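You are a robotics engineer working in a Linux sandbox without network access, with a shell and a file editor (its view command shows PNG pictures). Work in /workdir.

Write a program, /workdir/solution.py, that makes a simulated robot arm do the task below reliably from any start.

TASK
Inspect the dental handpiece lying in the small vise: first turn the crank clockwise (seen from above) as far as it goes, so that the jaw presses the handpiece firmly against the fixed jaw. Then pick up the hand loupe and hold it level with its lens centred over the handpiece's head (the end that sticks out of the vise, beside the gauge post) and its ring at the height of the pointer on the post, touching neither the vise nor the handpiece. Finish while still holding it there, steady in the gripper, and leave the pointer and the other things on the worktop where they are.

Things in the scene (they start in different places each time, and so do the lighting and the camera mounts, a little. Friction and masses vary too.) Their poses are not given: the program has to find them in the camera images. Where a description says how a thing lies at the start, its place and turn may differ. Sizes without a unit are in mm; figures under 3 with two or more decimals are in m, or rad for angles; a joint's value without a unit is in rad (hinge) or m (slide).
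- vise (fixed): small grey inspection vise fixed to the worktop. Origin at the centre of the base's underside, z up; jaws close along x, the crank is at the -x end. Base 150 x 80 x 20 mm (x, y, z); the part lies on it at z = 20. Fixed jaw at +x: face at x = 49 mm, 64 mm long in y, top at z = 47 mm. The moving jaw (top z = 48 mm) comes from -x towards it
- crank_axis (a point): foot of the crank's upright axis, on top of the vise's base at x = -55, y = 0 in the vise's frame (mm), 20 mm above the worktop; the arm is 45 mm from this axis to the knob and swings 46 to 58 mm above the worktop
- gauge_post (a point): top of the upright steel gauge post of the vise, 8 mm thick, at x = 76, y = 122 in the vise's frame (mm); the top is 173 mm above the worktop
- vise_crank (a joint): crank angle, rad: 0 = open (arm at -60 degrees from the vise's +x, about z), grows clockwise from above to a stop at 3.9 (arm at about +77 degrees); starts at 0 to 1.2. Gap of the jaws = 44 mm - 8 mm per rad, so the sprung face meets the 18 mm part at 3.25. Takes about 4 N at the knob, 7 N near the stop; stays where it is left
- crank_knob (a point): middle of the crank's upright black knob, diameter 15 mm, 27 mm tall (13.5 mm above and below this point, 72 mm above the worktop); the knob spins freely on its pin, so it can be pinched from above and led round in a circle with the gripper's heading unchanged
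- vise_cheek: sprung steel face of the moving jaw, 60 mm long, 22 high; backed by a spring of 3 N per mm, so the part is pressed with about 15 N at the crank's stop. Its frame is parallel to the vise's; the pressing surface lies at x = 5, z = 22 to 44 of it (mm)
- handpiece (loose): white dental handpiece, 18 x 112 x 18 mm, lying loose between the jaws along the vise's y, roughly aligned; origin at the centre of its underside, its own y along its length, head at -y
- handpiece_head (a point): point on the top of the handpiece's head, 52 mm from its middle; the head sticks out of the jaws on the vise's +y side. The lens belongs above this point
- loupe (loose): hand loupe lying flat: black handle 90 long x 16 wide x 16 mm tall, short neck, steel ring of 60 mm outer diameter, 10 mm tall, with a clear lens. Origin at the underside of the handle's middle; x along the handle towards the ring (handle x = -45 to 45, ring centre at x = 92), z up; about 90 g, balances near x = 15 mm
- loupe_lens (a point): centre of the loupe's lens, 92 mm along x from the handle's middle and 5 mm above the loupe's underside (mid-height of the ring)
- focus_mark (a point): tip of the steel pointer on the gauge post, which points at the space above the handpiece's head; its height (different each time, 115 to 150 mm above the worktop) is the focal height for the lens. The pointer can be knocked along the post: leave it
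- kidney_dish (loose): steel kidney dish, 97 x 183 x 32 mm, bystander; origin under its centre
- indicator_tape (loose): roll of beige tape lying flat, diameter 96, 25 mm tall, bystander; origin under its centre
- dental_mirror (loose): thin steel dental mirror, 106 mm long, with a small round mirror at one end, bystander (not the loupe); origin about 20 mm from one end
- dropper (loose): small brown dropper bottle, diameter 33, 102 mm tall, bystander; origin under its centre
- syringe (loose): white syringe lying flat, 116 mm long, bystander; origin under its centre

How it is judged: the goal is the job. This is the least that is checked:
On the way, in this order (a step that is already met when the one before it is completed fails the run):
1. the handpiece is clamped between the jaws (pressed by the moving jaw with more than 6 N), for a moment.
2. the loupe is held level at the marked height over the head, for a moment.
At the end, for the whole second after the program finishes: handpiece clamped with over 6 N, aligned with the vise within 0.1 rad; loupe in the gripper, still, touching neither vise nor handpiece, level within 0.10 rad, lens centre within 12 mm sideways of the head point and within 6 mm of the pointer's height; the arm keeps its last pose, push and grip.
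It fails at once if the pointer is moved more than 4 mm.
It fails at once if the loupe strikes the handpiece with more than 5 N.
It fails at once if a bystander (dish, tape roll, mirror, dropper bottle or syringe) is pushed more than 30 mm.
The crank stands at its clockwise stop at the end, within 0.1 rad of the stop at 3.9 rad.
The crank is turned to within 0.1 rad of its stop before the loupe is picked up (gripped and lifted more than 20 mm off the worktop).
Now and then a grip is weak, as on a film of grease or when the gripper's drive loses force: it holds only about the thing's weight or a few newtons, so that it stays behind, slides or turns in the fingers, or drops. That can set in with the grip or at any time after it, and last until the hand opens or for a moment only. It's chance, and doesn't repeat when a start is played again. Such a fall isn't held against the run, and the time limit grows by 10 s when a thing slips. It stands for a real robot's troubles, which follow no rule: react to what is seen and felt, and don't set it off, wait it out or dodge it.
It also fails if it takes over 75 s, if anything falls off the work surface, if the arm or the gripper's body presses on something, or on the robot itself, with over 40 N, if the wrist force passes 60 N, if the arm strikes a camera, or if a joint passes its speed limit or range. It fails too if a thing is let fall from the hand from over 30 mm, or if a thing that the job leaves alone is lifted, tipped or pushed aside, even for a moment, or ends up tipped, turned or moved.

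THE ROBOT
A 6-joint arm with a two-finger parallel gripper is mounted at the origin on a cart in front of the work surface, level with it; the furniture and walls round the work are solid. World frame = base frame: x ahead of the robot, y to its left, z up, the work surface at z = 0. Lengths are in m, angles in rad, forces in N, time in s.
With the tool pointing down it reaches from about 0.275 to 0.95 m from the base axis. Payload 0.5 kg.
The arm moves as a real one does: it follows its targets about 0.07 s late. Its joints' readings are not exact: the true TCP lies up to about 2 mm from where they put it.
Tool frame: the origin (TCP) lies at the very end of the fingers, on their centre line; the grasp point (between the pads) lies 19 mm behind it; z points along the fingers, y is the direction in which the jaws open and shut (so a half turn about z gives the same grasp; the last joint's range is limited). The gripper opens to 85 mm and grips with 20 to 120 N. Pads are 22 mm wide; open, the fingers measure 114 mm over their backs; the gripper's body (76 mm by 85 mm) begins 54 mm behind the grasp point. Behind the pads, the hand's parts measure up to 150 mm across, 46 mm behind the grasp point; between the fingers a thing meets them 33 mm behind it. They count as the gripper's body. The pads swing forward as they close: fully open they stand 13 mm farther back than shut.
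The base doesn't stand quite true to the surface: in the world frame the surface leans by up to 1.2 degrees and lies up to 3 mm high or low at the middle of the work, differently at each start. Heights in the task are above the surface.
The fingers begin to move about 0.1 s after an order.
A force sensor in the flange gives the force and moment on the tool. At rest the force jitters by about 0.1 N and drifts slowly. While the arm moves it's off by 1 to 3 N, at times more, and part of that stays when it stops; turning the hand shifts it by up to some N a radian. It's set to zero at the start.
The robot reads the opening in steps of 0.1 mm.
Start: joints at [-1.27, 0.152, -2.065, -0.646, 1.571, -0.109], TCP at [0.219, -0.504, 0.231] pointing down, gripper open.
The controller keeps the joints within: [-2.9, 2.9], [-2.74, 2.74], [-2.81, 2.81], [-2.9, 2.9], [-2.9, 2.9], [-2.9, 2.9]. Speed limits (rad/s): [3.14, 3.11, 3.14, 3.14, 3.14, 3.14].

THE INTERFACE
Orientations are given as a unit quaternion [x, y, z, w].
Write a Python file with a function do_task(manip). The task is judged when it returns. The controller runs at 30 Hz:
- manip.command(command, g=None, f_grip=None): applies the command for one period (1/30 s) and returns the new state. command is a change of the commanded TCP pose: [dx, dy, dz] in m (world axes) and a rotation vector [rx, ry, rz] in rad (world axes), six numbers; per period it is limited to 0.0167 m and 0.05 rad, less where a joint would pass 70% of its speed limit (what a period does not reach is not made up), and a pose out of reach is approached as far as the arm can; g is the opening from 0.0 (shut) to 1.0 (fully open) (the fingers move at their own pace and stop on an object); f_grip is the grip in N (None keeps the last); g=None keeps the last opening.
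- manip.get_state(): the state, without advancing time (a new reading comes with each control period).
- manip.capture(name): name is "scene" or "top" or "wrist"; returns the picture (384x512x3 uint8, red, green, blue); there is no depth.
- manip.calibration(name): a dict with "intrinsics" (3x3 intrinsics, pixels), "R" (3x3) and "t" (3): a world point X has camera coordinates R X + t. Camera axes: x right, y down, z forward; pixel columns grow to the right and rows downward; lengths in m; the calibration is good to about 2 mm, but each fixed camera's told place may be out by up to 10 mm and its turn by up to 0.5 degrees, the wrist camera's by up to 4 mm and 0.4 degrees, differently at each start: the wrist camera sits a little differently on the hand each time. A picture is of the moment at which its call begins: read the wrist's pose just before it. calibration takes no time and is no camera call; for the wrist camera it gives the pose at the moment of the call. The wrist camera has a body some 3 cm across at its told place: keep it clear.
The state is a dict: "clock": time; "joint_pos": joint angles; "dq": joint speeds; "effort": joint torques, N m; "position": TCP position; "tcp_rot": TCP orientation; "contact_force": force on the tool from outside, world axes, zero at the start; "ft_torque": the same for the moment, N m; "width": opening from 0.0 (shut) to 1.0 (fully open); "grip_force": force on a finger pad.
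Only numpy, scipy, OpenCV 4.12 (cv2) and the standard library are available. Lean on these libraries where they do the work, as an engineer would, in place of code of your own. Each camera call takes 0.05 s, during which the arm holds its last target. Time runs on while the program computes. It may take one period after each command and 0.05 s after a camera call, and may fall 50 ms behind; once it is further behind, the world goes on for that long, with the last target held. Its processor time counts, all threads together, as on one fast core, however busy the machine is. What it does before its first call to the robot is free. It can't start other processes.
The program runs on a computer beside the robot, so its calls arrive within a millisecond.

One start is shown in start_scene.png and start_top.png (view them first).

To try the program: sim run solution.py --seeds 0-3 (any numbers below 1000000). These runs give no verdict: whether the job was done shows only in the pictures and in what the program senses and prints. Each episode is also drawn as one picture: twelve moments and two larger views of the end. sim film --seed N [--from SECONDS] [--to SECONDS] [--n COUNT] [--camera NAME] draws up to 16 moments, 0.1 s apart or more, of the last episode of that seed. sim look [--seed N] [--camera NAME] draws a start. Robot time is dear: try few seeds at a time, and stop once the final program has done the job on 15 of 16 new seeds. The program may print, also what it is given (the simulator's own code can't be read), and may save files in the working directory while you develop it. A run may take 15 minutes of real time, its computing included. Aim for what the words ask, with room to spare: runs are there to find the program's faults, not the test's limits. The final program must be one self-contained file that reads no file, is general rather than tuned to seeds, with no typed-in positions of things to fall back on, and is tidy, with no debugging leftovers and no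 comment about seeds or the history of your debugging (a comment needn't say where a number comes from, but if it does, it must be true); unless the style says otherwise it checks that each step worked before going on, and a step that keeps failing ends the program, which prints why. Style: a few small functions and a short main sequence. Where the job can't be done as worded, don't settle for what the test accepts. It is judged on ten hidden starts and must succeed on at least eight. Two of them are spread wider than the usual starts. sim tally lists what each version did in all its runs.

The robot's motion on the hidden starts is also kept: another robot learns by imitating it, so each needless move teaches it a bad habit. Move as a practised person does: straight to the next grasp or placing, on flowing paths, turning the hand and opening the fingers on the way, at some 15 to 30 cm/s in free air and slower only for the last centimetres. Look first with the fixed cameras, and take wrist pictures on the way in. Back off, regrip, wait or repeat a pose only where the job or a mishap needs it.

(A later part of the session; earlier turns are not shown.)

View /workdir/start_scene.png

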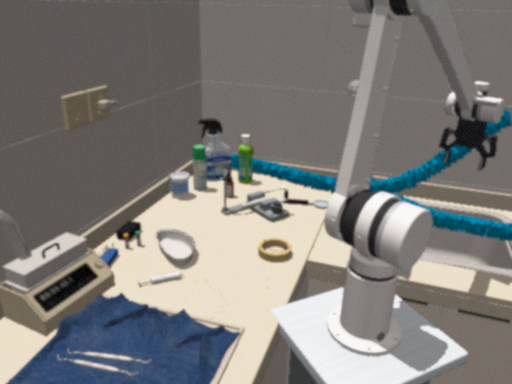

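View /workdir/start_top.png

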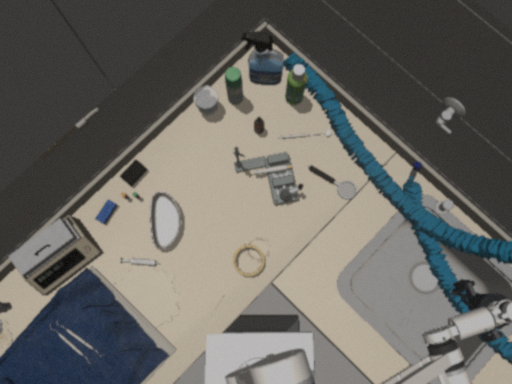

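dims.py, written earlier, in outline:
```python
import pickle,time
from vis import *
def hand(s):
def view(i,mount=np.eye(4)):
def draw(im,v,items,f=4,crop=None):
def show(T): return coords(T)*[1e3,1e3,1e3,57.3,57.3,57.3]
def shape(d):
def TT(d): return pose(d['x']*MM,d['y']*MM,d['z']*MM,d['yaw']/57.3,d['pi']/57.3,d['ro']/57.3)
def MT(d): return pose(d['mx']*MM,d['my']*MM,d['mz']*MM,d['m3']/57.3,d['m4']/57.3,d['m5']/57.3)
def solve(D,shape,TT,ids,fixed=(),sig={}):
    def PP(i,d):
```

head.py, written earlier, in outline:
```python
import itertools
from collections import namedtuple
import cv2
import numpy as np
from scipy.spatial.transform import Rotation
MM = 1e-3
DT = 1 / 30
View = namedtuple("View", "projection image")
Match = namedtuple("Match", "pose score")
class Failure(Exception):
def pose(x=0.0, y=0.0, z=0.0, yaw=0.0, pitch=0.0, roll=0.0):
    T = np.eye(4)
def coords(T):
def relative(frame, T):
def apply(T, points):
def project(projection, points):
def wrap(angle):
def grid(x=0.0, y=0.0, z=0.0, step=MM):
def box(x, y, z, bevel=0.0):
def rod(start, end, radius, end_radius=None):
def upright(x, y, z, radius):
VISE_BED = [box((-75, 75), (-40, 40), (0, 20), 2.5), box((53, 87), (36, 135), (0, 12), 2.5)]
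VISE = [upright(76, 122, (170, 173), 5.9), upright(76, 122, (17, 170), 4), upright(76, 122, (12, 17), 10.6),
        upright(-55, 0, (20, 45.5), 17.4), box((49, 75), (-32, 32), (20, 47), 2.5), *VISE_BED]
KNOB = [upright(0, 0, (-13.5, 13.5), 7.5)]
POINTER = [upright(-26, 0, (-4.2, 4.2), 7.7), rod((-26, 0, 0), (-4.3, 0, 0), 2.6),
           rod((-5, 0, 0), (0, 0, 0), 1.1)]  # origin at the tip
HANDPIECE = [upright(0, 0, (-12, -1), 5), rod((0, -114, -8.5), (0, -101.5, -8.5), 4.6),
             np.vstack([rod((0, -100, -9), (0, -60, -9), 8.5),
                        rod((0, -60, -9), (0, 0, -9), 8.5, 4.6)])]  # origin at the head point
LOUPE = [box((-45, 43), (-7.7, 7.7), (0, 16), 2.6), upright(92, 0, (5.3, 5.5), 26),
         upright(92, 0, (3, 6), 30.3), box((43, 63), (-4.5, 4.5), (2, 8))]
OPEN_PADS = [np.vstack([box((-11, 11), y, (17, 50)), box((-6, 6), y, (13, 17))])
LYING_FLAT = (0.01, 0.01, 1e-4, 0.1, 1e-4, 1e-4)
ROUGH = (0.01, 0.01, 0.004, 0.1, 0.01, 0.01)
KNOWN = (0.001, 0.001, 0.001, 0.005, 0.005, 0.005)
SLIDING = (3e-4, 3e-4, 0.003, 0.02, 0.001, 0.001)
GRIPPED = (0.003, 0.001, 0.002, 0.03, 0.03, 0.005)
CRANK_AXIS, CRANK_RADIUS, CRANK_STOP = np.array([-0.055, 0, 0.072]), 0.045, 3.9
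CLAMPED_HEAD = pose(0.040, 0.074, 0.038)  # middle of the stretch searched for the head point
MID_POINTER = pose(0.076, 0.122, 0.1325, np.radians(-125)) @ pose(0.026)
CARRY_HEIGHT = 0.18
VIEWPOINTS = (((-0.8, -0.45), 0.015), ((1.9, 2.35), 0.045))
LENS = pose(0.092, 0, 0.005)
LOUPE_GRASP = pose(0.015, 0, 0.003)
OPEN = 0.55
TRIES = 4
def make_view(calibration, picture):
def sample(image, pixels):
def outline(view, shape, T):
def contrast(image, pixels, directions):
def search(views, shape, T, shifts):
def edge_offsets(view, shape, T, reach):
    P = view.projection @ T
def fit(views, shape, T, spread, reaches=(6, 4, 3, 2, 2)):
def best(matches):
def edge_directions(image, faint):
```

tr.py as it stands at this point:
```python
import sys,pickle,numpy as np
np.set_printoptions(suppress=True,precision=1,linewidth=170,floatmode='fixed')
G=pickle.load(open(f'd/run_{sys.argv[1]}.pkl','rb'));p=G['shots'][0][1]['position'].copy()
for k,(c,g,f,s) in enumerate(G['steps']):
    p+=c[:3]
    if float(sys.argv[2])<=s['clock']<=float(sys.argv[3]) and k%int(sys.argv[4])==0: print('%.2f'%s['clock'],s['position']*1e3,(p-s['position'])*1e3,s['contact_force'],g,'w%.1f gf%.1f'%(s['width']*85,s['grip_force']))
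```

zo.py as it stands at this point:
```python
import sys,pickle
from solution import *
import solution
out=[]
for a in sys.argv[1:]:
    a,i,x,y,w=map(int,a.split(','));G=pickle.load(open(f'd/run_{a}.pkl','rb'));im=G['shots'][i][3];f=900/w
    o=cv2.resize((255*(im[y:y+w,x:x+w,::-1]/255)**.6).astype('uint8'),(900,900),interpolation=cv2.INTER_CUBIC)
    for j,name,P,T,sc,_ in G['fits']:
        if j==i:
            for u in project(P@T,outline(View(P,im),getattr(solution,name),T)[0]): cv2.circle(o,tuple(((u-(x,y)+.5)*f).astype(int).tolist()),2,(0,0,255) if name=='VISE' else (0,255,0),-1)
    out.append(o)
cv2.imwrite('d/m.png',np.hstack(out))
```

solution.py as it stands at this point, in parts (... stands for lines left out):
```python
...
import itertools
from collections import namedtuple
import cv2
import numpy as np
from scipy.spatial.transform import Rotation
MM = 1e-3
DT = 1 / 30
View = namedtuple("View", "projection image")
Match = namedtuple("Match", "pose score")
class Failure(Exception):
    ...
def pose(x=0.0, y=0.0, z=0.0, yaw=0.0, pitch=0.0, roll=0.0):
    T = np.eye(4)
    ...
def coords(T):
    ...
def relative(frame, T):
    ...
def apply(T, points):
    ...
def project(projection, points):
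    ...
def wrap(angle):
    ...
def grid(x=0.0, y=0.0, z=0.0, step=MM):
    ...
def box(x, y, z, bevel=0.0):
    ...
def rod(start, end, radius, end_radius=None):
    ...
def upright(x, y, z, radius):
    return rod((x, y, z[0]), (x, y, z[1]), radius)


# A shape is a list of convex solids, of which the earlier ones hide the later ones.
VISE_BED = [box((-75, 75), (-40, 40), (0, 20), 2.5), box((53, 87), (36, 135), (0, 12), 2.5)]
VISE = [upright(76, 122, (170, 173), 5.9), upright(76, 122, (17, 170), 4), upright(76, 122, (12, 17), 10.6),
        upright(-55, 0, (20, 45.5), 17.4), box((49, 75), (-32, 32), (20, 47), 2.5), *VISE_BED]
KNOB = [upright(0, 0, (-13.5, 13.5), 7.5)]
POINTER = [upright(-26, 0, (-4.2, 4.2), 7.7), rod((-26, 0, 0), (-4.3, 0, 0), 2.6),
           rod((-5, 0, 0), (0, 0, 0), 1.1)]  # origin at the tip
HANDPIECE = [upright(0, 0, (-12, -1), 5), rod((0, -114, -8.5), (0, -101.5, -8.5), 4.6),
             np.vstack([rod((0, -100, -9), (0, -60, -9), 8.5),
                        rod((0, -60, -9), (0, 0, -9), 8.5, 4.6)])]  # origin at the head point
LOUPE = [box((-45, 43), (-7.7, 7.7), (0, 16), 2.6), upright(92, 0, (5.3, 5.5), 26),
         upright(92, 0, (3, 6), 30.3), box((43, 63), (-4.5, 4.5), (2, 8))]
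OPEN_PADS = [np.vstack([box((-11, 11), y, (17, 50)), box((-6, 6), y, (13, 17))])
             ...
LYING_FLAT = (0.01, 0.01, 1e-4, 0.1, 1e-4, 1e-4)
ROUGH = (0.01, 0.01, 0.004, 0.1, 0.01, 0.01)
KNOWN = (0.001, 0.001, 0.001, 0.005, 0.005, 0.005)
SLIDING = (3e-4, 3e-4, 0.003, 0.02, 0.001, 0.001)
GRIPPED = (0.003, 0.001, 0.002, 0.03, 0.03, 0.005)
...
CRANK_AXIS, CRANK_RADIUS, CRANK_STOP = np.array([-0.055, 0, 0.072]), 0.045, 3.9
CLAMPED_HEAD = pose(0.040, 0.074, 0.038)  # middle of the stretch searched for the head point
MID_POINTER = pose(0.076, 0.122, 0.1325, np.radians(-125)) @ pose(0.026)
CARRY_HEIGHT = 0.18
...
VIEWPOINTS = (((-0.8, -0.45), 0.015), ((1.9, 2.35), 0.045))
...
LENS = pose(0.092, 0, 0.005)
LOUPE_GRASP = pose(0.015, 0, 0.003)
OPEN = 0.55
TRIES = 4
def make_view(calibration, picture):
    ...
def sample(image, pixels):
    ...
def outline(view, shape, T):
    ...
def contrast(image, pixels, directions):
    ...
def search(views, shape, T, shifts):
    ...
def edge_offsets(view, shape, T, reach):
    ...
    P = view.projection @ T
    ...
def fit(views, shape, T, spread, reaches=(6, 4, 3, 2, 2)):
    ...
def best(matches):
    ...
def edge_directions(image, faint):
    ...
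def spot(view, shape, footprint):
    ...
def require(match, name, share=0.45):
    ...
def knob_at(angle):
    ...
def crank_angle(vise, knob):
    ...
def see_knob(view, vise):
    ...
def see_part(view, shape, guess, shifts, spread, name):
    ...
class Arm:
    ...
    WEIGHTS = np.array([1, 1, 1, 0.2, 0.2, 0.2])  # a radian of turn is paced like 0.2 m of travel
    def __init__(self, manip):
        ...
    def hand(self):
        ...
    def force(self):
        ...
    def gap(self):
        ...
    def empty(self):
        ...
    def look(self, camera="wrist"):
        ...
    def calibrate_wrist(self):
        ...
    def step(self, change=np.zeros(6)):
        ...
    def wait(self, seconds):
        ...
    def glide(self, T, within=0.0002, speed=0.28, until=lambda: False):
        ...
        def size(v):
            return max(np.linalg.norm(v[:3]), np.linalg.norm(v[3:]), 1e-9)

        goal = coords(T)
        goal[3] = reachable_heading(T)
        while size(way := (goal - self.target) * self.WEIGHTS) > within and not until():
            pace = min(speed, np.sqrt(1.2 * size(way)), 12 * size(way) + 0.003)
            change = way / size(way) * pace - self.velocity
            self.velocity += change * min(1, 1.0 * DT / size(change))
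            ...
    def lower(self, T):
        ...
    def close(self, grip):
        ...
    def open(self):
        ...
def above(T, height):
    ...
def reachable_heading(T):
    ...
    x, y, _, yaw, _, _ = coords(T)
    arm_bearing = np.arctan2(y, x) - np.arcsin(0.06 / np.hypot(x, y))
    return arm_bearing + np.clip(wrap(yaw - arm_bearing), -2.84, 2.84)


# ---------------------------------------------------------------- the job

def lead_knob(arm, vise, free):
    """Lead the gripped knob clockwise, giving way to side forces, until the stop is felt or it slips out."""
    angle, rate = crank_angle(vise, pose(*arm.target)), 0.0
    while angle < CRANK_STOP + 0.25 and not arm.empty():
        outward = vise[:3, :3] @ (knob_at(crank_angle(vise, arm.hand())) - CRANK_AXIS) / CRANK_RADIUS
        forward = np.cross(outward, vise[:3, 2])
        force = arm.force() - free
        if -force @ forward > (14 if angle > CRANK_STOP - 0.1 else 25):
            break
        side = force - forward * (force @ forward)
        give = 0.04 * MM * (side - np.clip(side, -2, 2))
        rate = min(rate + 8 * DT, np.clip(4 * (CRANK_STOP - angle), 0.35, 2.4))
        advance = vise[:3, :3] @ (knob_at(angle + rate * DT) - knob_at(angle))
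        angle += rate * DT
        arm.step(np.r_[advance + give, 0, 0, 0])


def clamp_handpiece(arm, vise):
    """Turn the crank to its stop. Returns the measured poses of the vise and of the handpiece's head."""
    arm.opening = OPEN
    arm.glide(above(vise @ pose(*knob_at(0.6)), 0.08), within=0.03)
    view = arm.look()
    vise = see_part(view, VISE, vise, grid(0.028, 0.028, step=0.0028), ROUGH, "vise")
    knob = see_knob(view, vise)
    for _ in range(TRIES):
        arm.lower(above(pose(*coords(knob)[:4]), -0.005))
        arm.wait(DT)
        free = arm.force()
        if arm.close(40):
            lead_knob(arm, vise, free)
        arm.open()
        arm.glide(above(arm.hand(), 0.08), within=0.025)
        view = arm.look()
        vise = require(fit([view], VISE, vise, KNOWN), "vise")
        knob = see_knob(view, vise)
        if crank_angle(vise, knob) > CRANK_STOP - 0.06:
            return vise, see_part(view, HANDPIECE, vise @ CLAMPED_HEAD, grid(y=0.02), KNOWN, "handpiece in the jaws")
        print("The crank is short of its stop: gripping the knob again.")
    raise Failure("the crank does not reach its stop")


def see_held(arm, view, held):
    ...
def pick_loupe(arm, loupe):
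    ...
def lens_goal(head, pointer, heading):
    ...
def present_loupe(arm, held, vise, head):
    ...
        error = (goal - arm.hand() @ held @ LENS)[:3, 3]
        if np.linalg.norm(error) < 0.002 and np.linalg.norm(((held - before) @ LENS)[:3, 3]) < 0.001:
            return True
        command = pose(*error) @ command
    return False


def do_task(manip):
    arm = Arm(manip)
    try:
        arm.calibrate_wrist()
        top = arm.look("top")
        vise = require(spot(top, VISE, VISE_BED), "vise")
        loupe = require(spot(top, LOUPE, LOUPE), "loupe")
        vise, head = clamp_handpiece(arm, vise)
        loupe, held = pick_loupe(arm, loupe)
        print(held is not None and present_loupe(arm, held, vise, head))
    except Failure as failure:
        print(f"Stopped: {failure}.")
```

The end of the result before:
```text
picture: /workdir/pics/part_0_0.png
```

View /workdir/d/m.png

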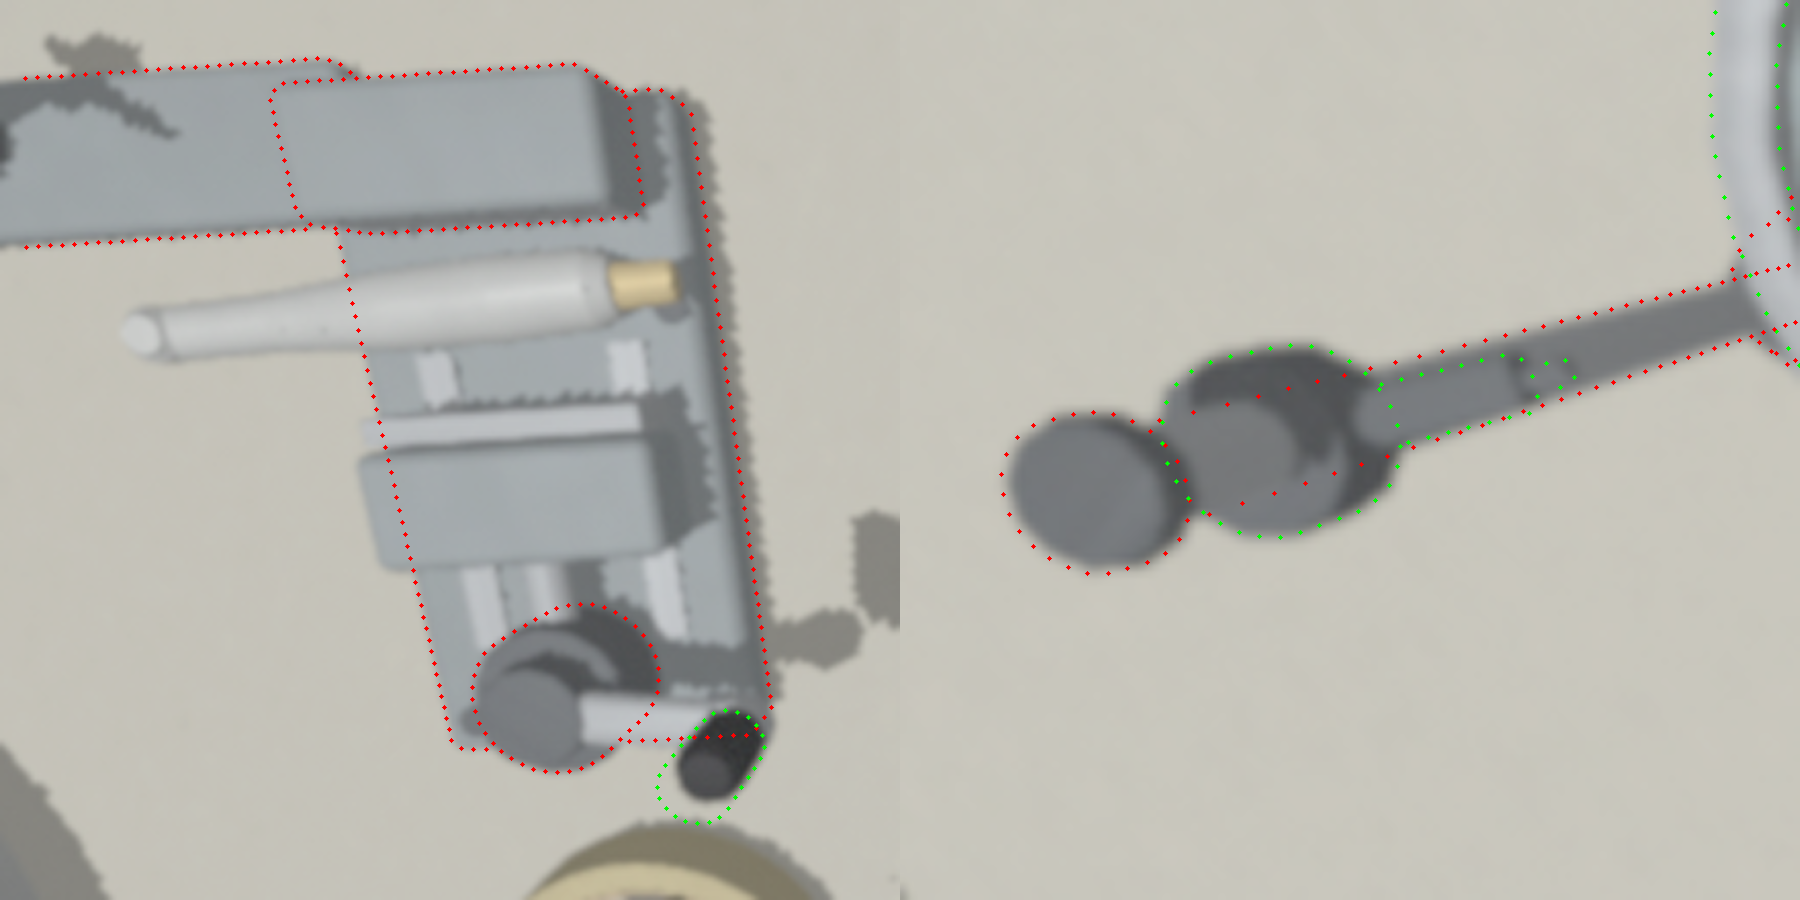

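```bash
cd /workdir; cat > dims3.py <<'E'
from dims import *
M={'mx': -2.83, 'my': -2.17, 'mz': 3.17, 'm3': -0.32, 'm4': -0.05, 'm5': 0.42}
vi=pose(.55976,.05091,.00059,-22.14/57.3,.21/57.3,.68/57.3)
ks=lambda d:[np.vstack([rod((0,0,d['z0']),(0,0,d['z1']),d['r']),rod((0,0,70),(0,0,d['z2']),d['r2'])])]
HT=lambda d:vi@TT(d)
solve(dict(M,x=-62,y=-45,z=0,yaw=0,pi=0,ro=0,z0=60,z1=76,z2=83,r=7,r2=4.5),ks,HT,[5,6,7,8,10],fixed=[*M,'z','pi','ro','yaw'])
ks=lambda d:[rod((0,0,d['z0']),(0,0,d['z1']),d['r'])]
solve(dict(M,x=-62,y=-45,z=0,yaw=0,pi=0,ro=0,z0=60,z1=80,r=7),ks,HT,[5,6,7,8,10],fixed=[*M,'z','pi','ro','yaw'])
E
python dims3.py
```

```text
{'x': -60.95, 'y': -44.79, 'z0': 63.09, 'z1': 79.95, 'z2': 82.68, 'r': 7.04, 'r2': 6.59}
{'x': -60.95, 'y': -44.81, 'z0': 62.84, 'z1': 81.55, 'r': 6.96}
```

```bash
cd /workdir; python - <<'E'
s=open('solution.py').read()
def rep(a,b):
    global s
    assert a in s,a
    s=s.replace(a,b)
rep("upright(0, 0, (-13.5, 13.5), 7.5)]","upright(0, 0, (-9.3, 9.8), 7)]  # its black part")
rep("1.0 * DT / size(change)","1.3 * DT / size(change)")
a=s.index('def lead_knob');b=s.index('def clamp_handpiece')
s=s[:a]+'''def lead_knob(arm, vise, free):
    """Lead the gripped knob clockwise, giving way to side forces, until the stop is felt or it slips out."""
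    angle, rate = crank_angle(vise, pose(*arm.target)), 0.0
    while angle < CRANK_STOP + 0.4 and not arm.empty():
        reached = crank_angle(vise, arm.hand())
        forward = vise[:3, :3] @ np.cross(knob_at(reached) - CRANK_AXIS, [0, 0, 1]) / CRANK_RADIUS
        force = arm.force() - free
        if -force @ forward > (15 if reached > CRANK_STOP - 0.1 else 30):
            break
        side = force - forward * (force @ forward)
        give = 0.04 * MM * (side - np.clip(side, -2, 2))
        rate = min(rate + 8 * DT, np.clip(4 * (CRANK_STOP - reached), 0.5, 2.4))
        advance = vise[:3, :3] @ (knob_at(angle + rate * DT) - knob_at(angle))
        angle += rate * DT
        arm.step(np.r_[advance + give, 0, 0, 0])


'''+s[b:]
s=s[:s.index('def do_task')]+'''def let_go(arm, place):
    """After a slip, lay the loupe back if it is still held. Returns where it now lies."""
    if not arm.empty():
        grasp = pose(*coords(place @ LOUPE_GRASP)[:4])
        arm.glide(above(grasp, arm.target[2]), within=0.03, until=arm.empty)
        if not arm.empty():
            arm.lower(grasp)
    arm.open()
    arm.glide(pose(*arm.target[:2], CARRY_HEIGHT, arm.target[3]))
    return require(best(spot(arm.look(camera), LOUPE, LOUPE) for camera in ("wrist", "top")), "loupe")


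def do_task(manip):
    arm = Arm(manip)
    try:
        arm.calibrate_wrist()
        top = arm.look("top")
        vise = require(spot(top, VISE, VISE_BED), "vise")
        loupe = require(spot(top, LOUPE, LOUPE), "loupe")
        vise, head = clamp_handpiece(arm, vise)
        for _ in range(TRIES):
            loupe, held = pick_loupe(arm, loupe)
            if held is not None and present_loupe(arm, held, vise, head):
                print("Done: the handpiece is clamped and the loupe is held over its head.")
                return
            print("The loupe slipped: gripping it again.")
            loupe = let_go(arm, loupe)
        raise Failure("the loupe keeps slipping")
    except Failure as failure:
        print(f"Stopped: {failure}.")
'''
open('solution.py','w').write(s)
E
rm head.py tail.py head_blob.py; sed -i 's/from head/from solution/' tc.py; cat solution.py devwrap.py > dev.py; sim run dev.py --seeds 1-6
```

```text
seed 1: ran (15.56 s, 0.74 s of it while the program computed)
  peaks (forces smoothed over 0.04 s; joint_speed as a share of its limit): {'wrist_N': 27.36, 'joint_speed': 0.37}
  printed:
    Done: the handpiece is clamped and the loupe is held over its head.
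      0.0 wrist OPEN_PADS [-1.7  1.7  2.6  0.1 -0.1 -0. ] 0.58 
      0.1 top VISE [641.6  23.3  -0.   20.    0.    0. ] 0.86 
      0.1 top LOUPE [ 614.8 -243.6   -0.  -165.3   -0.    -0. ] 0.92 
      3.0 wrist VISE [653.   12.   -4.8  20.2   0.    0.1] 0.73 
      3.0 wrist KNOB [-60.5 -45.2  72.   -0.    0.   -0. ] 0.86 angle 0.644
      6.8 wrist VISE [652.   11.6  -4.8  20.2   0.5   0.2] 0.76 
      6.8 wrist KNOB [-44.7  43.5  72.1  -0.   -0.    0. ] 1.00 angle 3.898
      6.8 wrist HANDPIECE [40.4 70.1 37.8 -0.1  0.   0. ] 0.84 
      9.2 wrist LOUPE [ 625.1 -258.4   -2.4 -166.1   -0.2    0.1] 0.79 
     10.8 wrist LOUPE [77.2  1.3  1.6  1.   0.   0. ] 0.65 lens in vise [-209.4 -237.3   55.1  174.7    0.5    0.2]
     12.8 wrist LOUPE [76.7  1.3  2.2  1.  -0.3 -0. ] 0.68 lens in vise [ 21.6  38.9 177.1 -50.9  -0.3   0.1]
     12.8 wrist VISE [652.6  12.5  -5.   20.3   0.7   0.2] 0.70 
     12.8 wrist POINTER [  61.1  100.7  117.1 -125.     0.    -0. ] 0.64 
     13.8 wrist LOUPE [76.6  0.9  2.8  0.8 -0.8 -0. ] 0.71 lens in vise [ 39.8  69.4 119.4 -46.2  -0.6   0. ]
     14.2 wrist LOUPE [76.6  0.9  2.8  0.7 -1.  -0. ] 0.72 lens in vise [ 40.3  70.  115.7 -46.2  -0.7  -0.1]
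    log 226073
seed 2: ran (12.39 s, 0.72 s of it while the program computed)
  peaks (forces smoothed over 0.04 s; joint_speed as a share of its limit): {'wrist_N': 24.2, 'joint_speed': 0.3}
  printed:
    Done: the handpiece is clamped and the loupe is held over its head.
      0.0 wrist OPEN_PADS [-3.  -1.5  1.   0.  -0.  -0.1] 0.64 
      0.1 top VISE [510.6 -63.8  -0.  -19.2  -0.    0. ] 0.85 
      0.1 top LOUPE [ 566.7 -201.6    0.   -16.7   -0.     0. ] 0.82 
      2.6 wrist VISE [505.4 -65.1  -3.7 -19.2  -0.2   0.2] 0.84 
      2.6 wrist KNOB [-47.3 -44.8  71.8  -0.    0.    0. ] 0.96 angle 0.354
      6.4 wrist VISE [503.5 -65.4  -2.7 -19.2  -0.1   0.3] 0.81 
      6.4 wrist KNOB [-45.5  43.3  71.9   0.   -0.    0. ] 1.00 angle 3.882
      6.4 wrist HANDPIECE [39.4 72.8 37.9  0.1  0.   0. ] 0.78 
      7.4 wrist LOUPE [ 561.9 -202.1   -5.1  -17.9    0.1    0. ] 0.90 
      9.0 wrist LOUPE [76.   0.5  2.6  0.3 -0.3  0. ] 0.65 lens in vise [ 191.7 -107.5   51.6    1.6   -0.2   -0.2]
     10.2 wrist LOUPE [75.7  0.6  3.4  0.4 -0.5  0.1] 0.69 lens in vise [ 41.7  49.  179.6 -24.5  -0.5   0.1]
     10.2 wrist VISE [503.  -64.6  -4.  -19.3   0.    0.4] 0.68 
     10.2 wrist POINTER [  61.1  100.7  139.1 -125.     0.    -0. ] 0.86 
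     11.0 wrist LOUPE [75.6  0.4  3.9  0.4 -0.4  0.1] 0.70 lens in vise [ 39.1  71.8 140.6 -25.7  -0.1  -0. ]
    log 306585
seed 3: ran (14.05 s, 0.7 s of it while the program computed)
  peaks (forces smoothed over 0.04 s; joint_speed as a share of its limit): {'wrist_N': 25.35, 'joint_speed': 0.52}
  printed:
    Done: the handpiece is clamped and the loupe is held over its head.
      0.0 wrist OPEN_PADS [ 0.3 -1.2  3.8  0.1 -0.  -0. ] 0.57 
      0.1 top VISE [594.3  59.3   0.    3.9  -0.   -0. ] 0.88 
      0.1 top LOUPE [ 577.  -197.5    0.   146.1    0.    -0. ] 0.78 
      3.0 wrist VISE [596.2  68.5  -1.8   3.3  -0.6   0.2] 0.79 
      3.0 wrist KNOB [-70.9 -42.7  71.8  -0.    0.    0. ] 1.00 angle 0.880
      6.7 wrist VISE [594.7  69.1  -2.9   3.3  -1.    0.2] 0.85 
      6.7 wrist KNOB [-44.7  43.2  72.   -0.   -0.    0. ] 0.97 angle 3.899
      6.7 wrist HANDPIECE [39.7 70.8 37.7  0.1  0.   0. ] 0.77 
      8.5 wrist LOUPE [ 578.5 -190.3   -6.4  146.2    0.3    0. ] 0.87 
     10.1 wrist LOUPE [78.7  1.8  2.3  1.1 -0.4  0. ] 0.61 lens in vise [ -98.7 -194.8   52.   137.    -1.3    0.7]
     11.3 wrist LOUPE [78.4  1.9  4.   1.3 -1.1  0. ] 0.68 lens in vise [  8.5  22.4 180.6 135.2  -0.7  -0.2]
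     11.3 wrist VISE [596.2  68.3  -3.7   3.3  -1.2   0.2] 0.76 
     11.3 wrist POINTER [  61.1  100.7  120.1 -124.9    0.     0. ] 0.77 
     12.3 wrist LOUPE [78.8  3.   2.1  1.9 -0.1  0. ] 0.63 lens in vise [ 39.4  69.9 120.1 135.4   1.   -0.1]
     12.7 wrist LOUPE [78.9  3.   1.9  2.1  0.4  0. ] 0.65 lens in vise [ 39.1  70.3 118.7 135.5   1.5  -0.1]
    log 162415
seed 4: ran (14.75 s, 0.73 s of it while the program computed)
  peaks (forces smoothed over 0.04 s; joint_speed as a share of its limit): {'wrist_N': 26.43, 'joint_speed': 0.38}
  printed:
    Done: the handpiece is clamped and the loupe is held over its head.
      0.0 wrist OPEN_PADS [ 0.5 -1.1 -1.1  0.1 -0.  -0. ] 0.54 
      0.1 top VISE [604.9  18.9  -0.  -19.6   0.    0. ] 0.89 
      0.1 top LOUPE [ 569.7 -118.8    0.   162.6    0.     0. ] 0.75 
      3.0 wrist VISE [617.3  19.5   0.5 -19.3   0.5  -0.1] 0.86 
      3.0 wrist KNOB [-77.4 -39.   72.1  -0.    0.    0. ] 0.96 angle 1.046
      6.7 wrist VISE [616.3  19.8  -0.4 -19.4   0.6  -0.2] 0.88 
      6.7 wrist KNOB [-44.6  43.5  72.   -0.   -0.    0. ] 0.96 angle 3.900
      6.7 wrist HANDPIECE [40.4 69.6 37.8 -0.1 -0.   0. ] 0.77 
      8.8 wrist LOUPE [ 582.9 -121.3    0.2  162.8   -0.    -0. ] 0.95 
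     10.4 wrist LOUPE [78.3  1.2  0.7  0.6  0.3 -0. ] 0.67 lens in vise [ -71.  -172.1   52.7 -160.4    0.9   -0. ]
     12.0 wrist LOUPE [78.3  1.6  3.5  1.  -0.5  0. ] 0.63 lens in vise [ 31.1  42.4 184.8 -49.6  -0.9   0.5]
     12.0 wrist VISE [617.3  20.4  -1.4 -19.3   0.6  -0.2] 0.78 
     12.0 wrist POINTER [  61.1  100.7  135.2 -124.9   -0.     0. ] 0.61 
     12.9 wrist LOUPE [78.   1.   4.7  0.8 -0.9  0. ] 0.68 lens in vise [ 40.2  68.8 137.4 -46.2  -0.5   0.1]
     13.4 wrist LOUPE [78.   0.9  5.   0.7 -0.9  0.1] 0.70 lens in vise [ 39.8  69.5 135.4 -46.3  -0.6  -0. ]
    log 467387
seed 5: ran (12.45 s, 0.72 s of it while the program computed)
  peaks (forces smoothed over 0.04 s; joint_speed as a share of its limit): {'wrist_N': 26.35, 'joint_speed': 0.29}
  printed:
    Done: the handpiece is clamped and the loupe is held over its head.
      0.0 wrist OPEN_PADS [ 2.8 -2.   0.1 -0.1  0.  -0.2] 0.57 
      0.1 top VISE [547.3 -36.5  -0.  -10.5   0.    0. ] 0.89 
      0.1 top LOUPE [ 438.4 -159.1   -0.   -16.1    0.     0. ] 0.75 
      2.7 wrist VISE [553.6 -35.4  -3.1 -10.3  -0.2   0.4] 0.88 
      2.7 wrist KNOB [-35.2 -41.   71.8  -0.    0.    0. ] 1.00 angle 0.072
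      6.7 wrist VISE [551.5 -34.7  -3.5 -10.4   0.    0.6] 0.87 
      6.7 wrist KNOB [-44.9  43.1  72.    0.    0.    0. ] 0.96 angle 3.896
      6.7 wrist HANDPIECE [40.1 69.7 37.8  0.   0.   0. ] 0.72 
      7.5 wrist LOUPE [ 443.3 -159.1   -2.1  -16.9    0.1    0.1] 0.90 
      9.2 wrist LOUPE [76.4  0.1  0.2  0.3  0.2  0. ] 0.76 lens in vise [   9.2 -152.8   54.8   -6.1   -0.    -0.6]
     10.3 wrist LOUPE [76.4  0.1  0.1  0.4  0.   0.1] 0.70 lens in vise [ 31.5  42.5 176.6 -25.   -0.3   0. ]
     10.3 wrist VISE [551.8 -34.4  -4.4 -10.4   0.1   0.8] 0.78 
     10.3 wrist POINTER [  61.1  100.7  150.9 -125.1    0.    -0. ] 0.83 
     11.1 wrist LOUPE [76.4  0.2  0.   0.3 -0.   0.1] 0.74 lens in vise [ 40.   69.  151.3 -25.8  -0.1  -0. ]
    log 307755
seed 6: ran (29.76 s, 3.32 s of it while the program computed)
  peaks (forces smoothed over 0.04 s; joint_speed as a share of its limit): {'wrist_N': 25.36, 'joint_speed': 0.22}
  printed:
    The loupe slipped: gripping it again.
    The loupe slipped: gripping it again.
    The loupe slipped: gripping it again.
    The loupe slipped: gripping it again.
    Stopped: the loupe keeps slipping.
      0.0 wrist OPEN_PADS [-0.4 -2.2  4.5  0.1 -0.   0. ] 0.68 
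      0.1 top VISE [529.7  97.    0.   -5.7   0.   -0. ] 0.81 
      0.1 top LOUPE [ 584.8 -246.1   -0.   -59.8    0.    -0. ] 0.73 
      3.1 wrist VISE [532.3 102.    1.8  -6.    0.6  -0.1] 0.82 
      3.1 wrist KNOB [-68.3 -43.6  71.8   0.    0.    0. ] 1.00 angle 0.819
      6.8 wrist VISE [530.8 102.    1.1  -6.1   0.8  -0. ] 0.81 
      6.8 wrist KNOB [-44.7  43.3  72.   -0.   -0.    0. ] 1.00 angle 3.899
      6.8 wrist HANDPIECE [40.4 71.8 37.8 -0.1 -0.   0. ] 0.68 
      8.4 wrist LOUPE [ 587.  -245.    -0.9  -59.8   -0.1   -0. ] 0.62 
     10.0 wrist LOUPE [76.4  0.2  4.   0.2 -1.   0. ] 0.42 lens in vise [ 148.2 -414.4   56.6  -53.5   -1.7    0.7]
     12.4 wrist LOUPE [ 586.8 -243.7   -0.   120.4    0.    -0. ] 0.48 
     12.4 wrist LOUPE [ 587.3 -244.5   -0.   -59.8   -0.     0. ] 0.64 
     12.8 top LOUPE [731.1 364.1  -0.  134.6   0.    0. ] 0.58 
     13.5 wrist LOUPE [ 586.9 -244.1   -2.1  -59.7   -0.1    0. ] 0.65 
     15.1 wrist LOUPE [76.5  0.6  2.9  0.3 -0.2  0. ] 0.41 lens in vise [ 147.2 -412.    52.5  -53.3   -0.7    0.6]
     17.5 wrist LOUPE [ 587.5 -243.    -0.   120.4    0.    -0. ] 0.47 
     17.5 wrist LOUPE [ 587.9 -243.6   -0.   -59.7   -0.     0. ] 0.67 
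     17.9 top LOUPE [729.9 366.2   0.  134.5  -0.    0. ] 0.56 
     18.6 wrist LOUPE [ 587.5 -243.2   -2.1  -59.8   -0.1    0. ] 0.65 
     20.2 wrist LOUPE [76.9  0.6  3.8  0.3 -0.7  0. ] 0.40 lens in vise [ 147.7 -411.5   53.6  -53.4   -1.2    0.6]
     22.6 wrist LOUPE [ 588.1 -242.2   -0.   120.4    0.    -0. ] 0.48 
     22.6 wrist LOUPE [ 588.4 -242.7   -0.   -59.8   -0.     0. ] 0.64 
     23.6 wrist LOUPE [ 588.1 -242.4   -2.2  -59.6   -0.     0. ] 0.63 
     25.3 wrist LOUPE [76.4  0.6  2.8  0.3 -0.2  0. ] 0.42 lens in vise [ 148.4 -410.1   52.   -53.2   -0.7    0.6]
     27.7 wrist LOUPE [ 588.5 -241.1   -0.   120.5    0.    -0. ] 0.48 
     27.7 wrist LOUPE [ 588.9 -241.8   -0.   -60.3   -0.     0. ] 0.59 
    log -111994
seed 1 drawn, picture: /workdir/pics/film_9_1.png
seed 2 drawn, picture: /workdir/pics/film_9_2.png
seed 3 drawn, picture: /workdir/pics/film_9_3.png
seed 4 drawn, picture: /workdir/pics/film_9_4.png
seed 5 drawn, picture: /workdir/pics/film_9_5.png
seed 6 drawn, picture: /workdir/pics/film_9_6.png
6 run
```

```bash
cd /workdir; cat > ov2.py <<'E'
import sys,pickle
from solution import *
import solution
rows=[]
for a in sys.argv[1:]:
    a,*ids=a.split(',');G=pickle.load(open(f'd/run_{a}.pkl','rb'))
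    for i in map(int,ids):
        n,st,c,im=G['shots'][i]
        f=1.25;o=cv2.resize((255*(im[...,::-1]/255)**.8).astype('uint8'),None,fx=f,fy=f,interpolation=cv2.INTER_CUBIC)
        for j,name,P,T,sc,_ in G['fits']:
            if j==i:
                for u in project(P@T,outline(View(P,im),getattr(solution,name),T)[0]): x,y=((u+.5)*f-.5).round().astype(int);o[y,x]=(0,0,255)
        cv2.putText(o,'%s %d %.1f'%(a,i,st['clock']),(5,470),0,.6,(0,255,255));rows.append(o)
rows+=[rows[0]*0]*(-len(rows)%3)
cv2.imwrite('d/m.png',np.vstack([np.hstack(rows[i:i+3]) for i in range(0,len(rows),3)]))
E
python ov2.py -111994,0,4,5 162415,5,6,7 467387,5,6,8; python tr.py 467387 9.5 14 3;  python tr.py -111994 8.9 10.2 2
```

View /workdir/d/m.png

```text
9.52 [ 567.9 -116.4   17.2] [ 0.4 -0.4 -8.5] [4.3 6.1 0.7] 0.55 w46.8 gf0.0
9.62 [ 567.8 -116.4    6.2] [ 0.7 -0.5 -2.0] [ 3.6  6.0 -0.5] 0.55 w46.8 gf0.0
9.72 [ 567.6 -116.4    2.6] [ 0.9 -0.4  0.8] [ 3.5  6.9 -0.2] 0.0 w46.8 gf0.0
9.82 [ 568.3 -116.9    3.1] [0.3 0.1 0.3] [4.0 6.2 0.0] 0.0 w43.2 gf0.0
9.92 [ 568.3 -117.1    3.1] [0.2 0.2 0.3] [ 3.8  6.4 -0.1] 0.0 w28.6 gf0.0
10.02 [ 568.7 -117.3    3.4] [-0.1  0.5 -0.0] [4.6 6.2 3.2] 0.0 w14.3 gf60.4
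10.12 [ 568.8 -117.4    3.6] [-0.2  0.5  4.2] [ 3.0  6.8 -1.8] 0.0 w14.3 gf61.7
10.22 [ 568.5 -117.3   10.2] [ 0.0  0.4 14.9] [ 3.4  8.0 -2.3] 0.0 w14.3 gf61.7
10.32 [ 570.2 -117.8   32.5] [-1.6  0.9 19.9] [ 3.3  6.6 -4.0] 0.0 w14.3 gf61.7
10.47 [ 572.7 -118.6   75.4] [-3.9  2.6  4.0] [4.3 5.9 2.4] 0.0 w14.3 gf61.7
10.57 [ 569.2 -116.7   87.4] [ 1.7  8.8 10.2] [ 3.0  5.5 -2.1] 0.0 w14.3 gf61.6
10.67 [ 571.5 -107.4  102.2] [ 3.5 15.2  3.7] [1.8 4.8 0.6] 0.0 w14.3 gf61.7
10.77 [576.6 -91.0 110.0] [ 3.0 16.4  1.5] [ 2.6  4.5 -1.4] 0.0 w14.3 gf61.7
10.87 [580.5 -72.8 113.7] [ 3.7 15.9  3.4] [ 0.9  6.2 -1.0] 0.0 w14.3 gf61.6
10.97 [585.0 -55.1 118.7] [ 3.8 15.7  4.1] [2.3 5.9 0.2] 0.0 w14.3 gf61.6
11.07 [589.8 -37.5 124.4] [ 3.6 15.8  4.0] [0.6 6.8 0.4] 0.0 w14.3 gf61.6
11.17 [594.6 -19.9 130.1] [ 3.5 15.8  3.9] [0.4 4.5 0.0] 0.0 w14.3 gf61.6
11.27 [599.3  -2.3 135.7] [ 3.3 15.8  3.9] [ 0.7  4.1 -0.1] 0.0 w14.3 gf61.6
11.37 [604.0  15.3 141.2] [ 3.2 15.8  4.0] [-1.8  4.8 -0.8] 0.0 w14.3 gf61.6
11.47 [608.7  33.0 146.8] [ 3.1 15.8  4.0] [ 0.9  3.2 -1.8] 0.0 w14.3 gf61.6
11.57 [613.5  50.7 152.6] [ 3.0 15.7  3.9] [-0.7  2.7 -1.9] 0.0 w14.3 gf61.6
11.67 [618.3  68.3 159.1] [ 2.7 15.7  3.0] [ 1.2  2.4 -1.5] 0.0 w14.3 gf61.6
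11.77 [623.3  85.9 166.4] [ 2.3 15.5  1.2] [ 0.5  1.6 -1.9] 0.0 w14.3 gf61.6
11.87 [628.2 102.7 173.6] [ 1.1 13.2 -1.4] [-0.6  0.6 -0.0] 0.0 w14.3 gf61.6
11.97 [631.9 116.0 178.2] [ 0.2 10.3 -2.7] [0.3 1.3 0.6] 0.0 w14.3 gf61.6
12.12 [634.9 127.3 181.6] [-1.0  5.7 -5.3] [ 1.0  0.7 -0.8] 0.0 w14.3 gf61.6
12.22 [635.5 131.1 178.1] [  0.4   6.1 -12.6] [-0.2  0.5  0.1] 0.0 w14.3 gf61.6
12.32 [638.8 135.0 164.0] [ -1.3   2.7 -16.4] [-0.3  1.4  1.1] 0.0 w14.3 gf61.6
12.42 [640.8 136.2 145.8] [ -2.3   1.7 -10.2] [ 0.5 -0.3 -1.7] 0.0 w14.3 gf61.7
12.52 [640.5 136.9 133.2] [ 3.0  4.4 -1.7] [ 1.1 -0.3 -0.5] 0.0 w14.3 gf61.7
12.62 [642.8 140.2 128.9] [3.6 3.1 1.8] [ 0.5  1.0 -0.8] 0.0 w14.3 gf61.7
12.72 [646.9 142.5 130.9] [ 0.1  1.2 -0.3] [ 0.3  0.5 -0.4] 0.0 w14.3 gf61.7
12.82 [647.5 143.0 131.5] [-0.6  0.7 -0.9] [ 0.6 -0.0 -0.8] 0.0 w14.3 gf61.7
12.92 [647.3 143.1 131.4] [-0.4  0.7 -0.8] [ 0.1 -0.2 -0.7] 0.0 w14.3 gf61.7
13.07 [647.2 143.2 131.3] [ 0.1  1.0 -2.2] [ 0.3 -0.2 -0.4] 0.0 w14.3 gf61.7
13.17 [646.8 143.6 129.9] [ 0.6  0.7 -1.4] [ 0.5  0.4 -0.6] 0.0 w14.3 gf61.7
13.27 [646.6 143.8 128.8] [ 0.7  0.6 -0.3] [0.5 0.6 0.2] 0.0 w14.3 gf61.7
13.37 [647.0 143.9 129.0] [ 0.4  0.5 -0.5] [ 0.5  1.0 -0.0] 0.0 w14.3 gf61.7
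8.94 [ 593.4 -258.2   39.8] [ 0.9  0.3 -7.3] [-1.1  0.3 -0.9] 0.55 w46.8 gf0.0
9.01 [ 593.7 -258.3   32.6] [ 0.7  0.4 -8.0] [-0.3  0.9  1.4] 0.55 w46.8 gf0.0
9.07 [ 593.8 -258.4   25.2] [ 0.6  0.5 -8.7] [-0.2 -0.1  0.5] 0.55 w46.8 gf0.0
9.14 [ 594.1 -258.6   17.5] [ 0.4  0.7 -8.7] [-1.3  0.6  1.1] 0.55 w46.8 gf0.0
9.21 [ 594.1 -258.6    9.6] [ 0.4  0.7 -5.2] [-0.6 -1.4 -0.2] 0.55 w46.8 gf0.0
9.28 [ 593.5 -258.3    3.6] [ 1.0  0.4 -0.8] [-0.5 -0.6 -0.5] 0.55 w46.8 gf0.0
9.34 [ 593.4 -258.2    1.5] [1.1 0.3 0.7] [-0.5 -0.5 -0.9] 0.55 w46.8 gf0.0
9.41 [ 594.0 -258.5    1.9] [0.5 0.6 0.4] [-0.1 -0.5 -0.1] 0.0 w46.8 gf0.0
9.47 [ 594.3 -258.7    2.1] [0.2 0.8 0.2] [-0.7 -0.6 -0.2] 0.0 w43.2 gf0.0
9.54 [ 594.3 -258.7    2.1] [0.2 0.8 0.1] [-0.6 -0.7 -0.2] 0.0 w33.5 gf0.0
9.61 [ 594.3 -258.7    2.1] [0.2 0.8 0.1] [-0.4 -1.0 -0.0] 0.0 w23.5 gf0.0
9.68 [ 594.6 -258.9    2.3] [-0.0  0.9 -0.1] [-1.8 -0.3  4.1] 0.0 w14.2 gf59.2
9.74 [ 594.7 -259.0    2.4] [-0.1  1.0  1.3] [-1.1 -0.5  0.4] 0.0 w14.2 gf61.4
9.81 [ 594.6 -258.9    3.1] [-0.0  1.0  7.8] [-0.6 -0.3 -1.3] 0.0 w14.2 gf61.2
9.88 [ 594.3 -258.7    8.6] [ 0.3  0.8 15.3] [-1.6  1.7 -3.4] 0.0 w14.2 gf61.2
9.94 [ 595.1 -259.2   21.9] [-0.6  1.3 19.9] [-1.5  0.5 -2.7] 0.0 w14.2 gf61.2
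10.01 [ 596.1 -259.7   41.0] [-1.5  1.8 19.6] [-1.3  0.1 -1.5] 0.0 w14.2 gf61.2
10.12 [ 597.9 -260.7   74.0] [-3.4  2.8  3.8] [ 0.4 -0.2  3.2] 0.0 w14.2 gf61.3
10.19 [ 596.4 -259.9   81.8] [-1.9  2.0  7.4] [-1.0  0.2 -1.7] 0.0 w14.2 gf61.3
```

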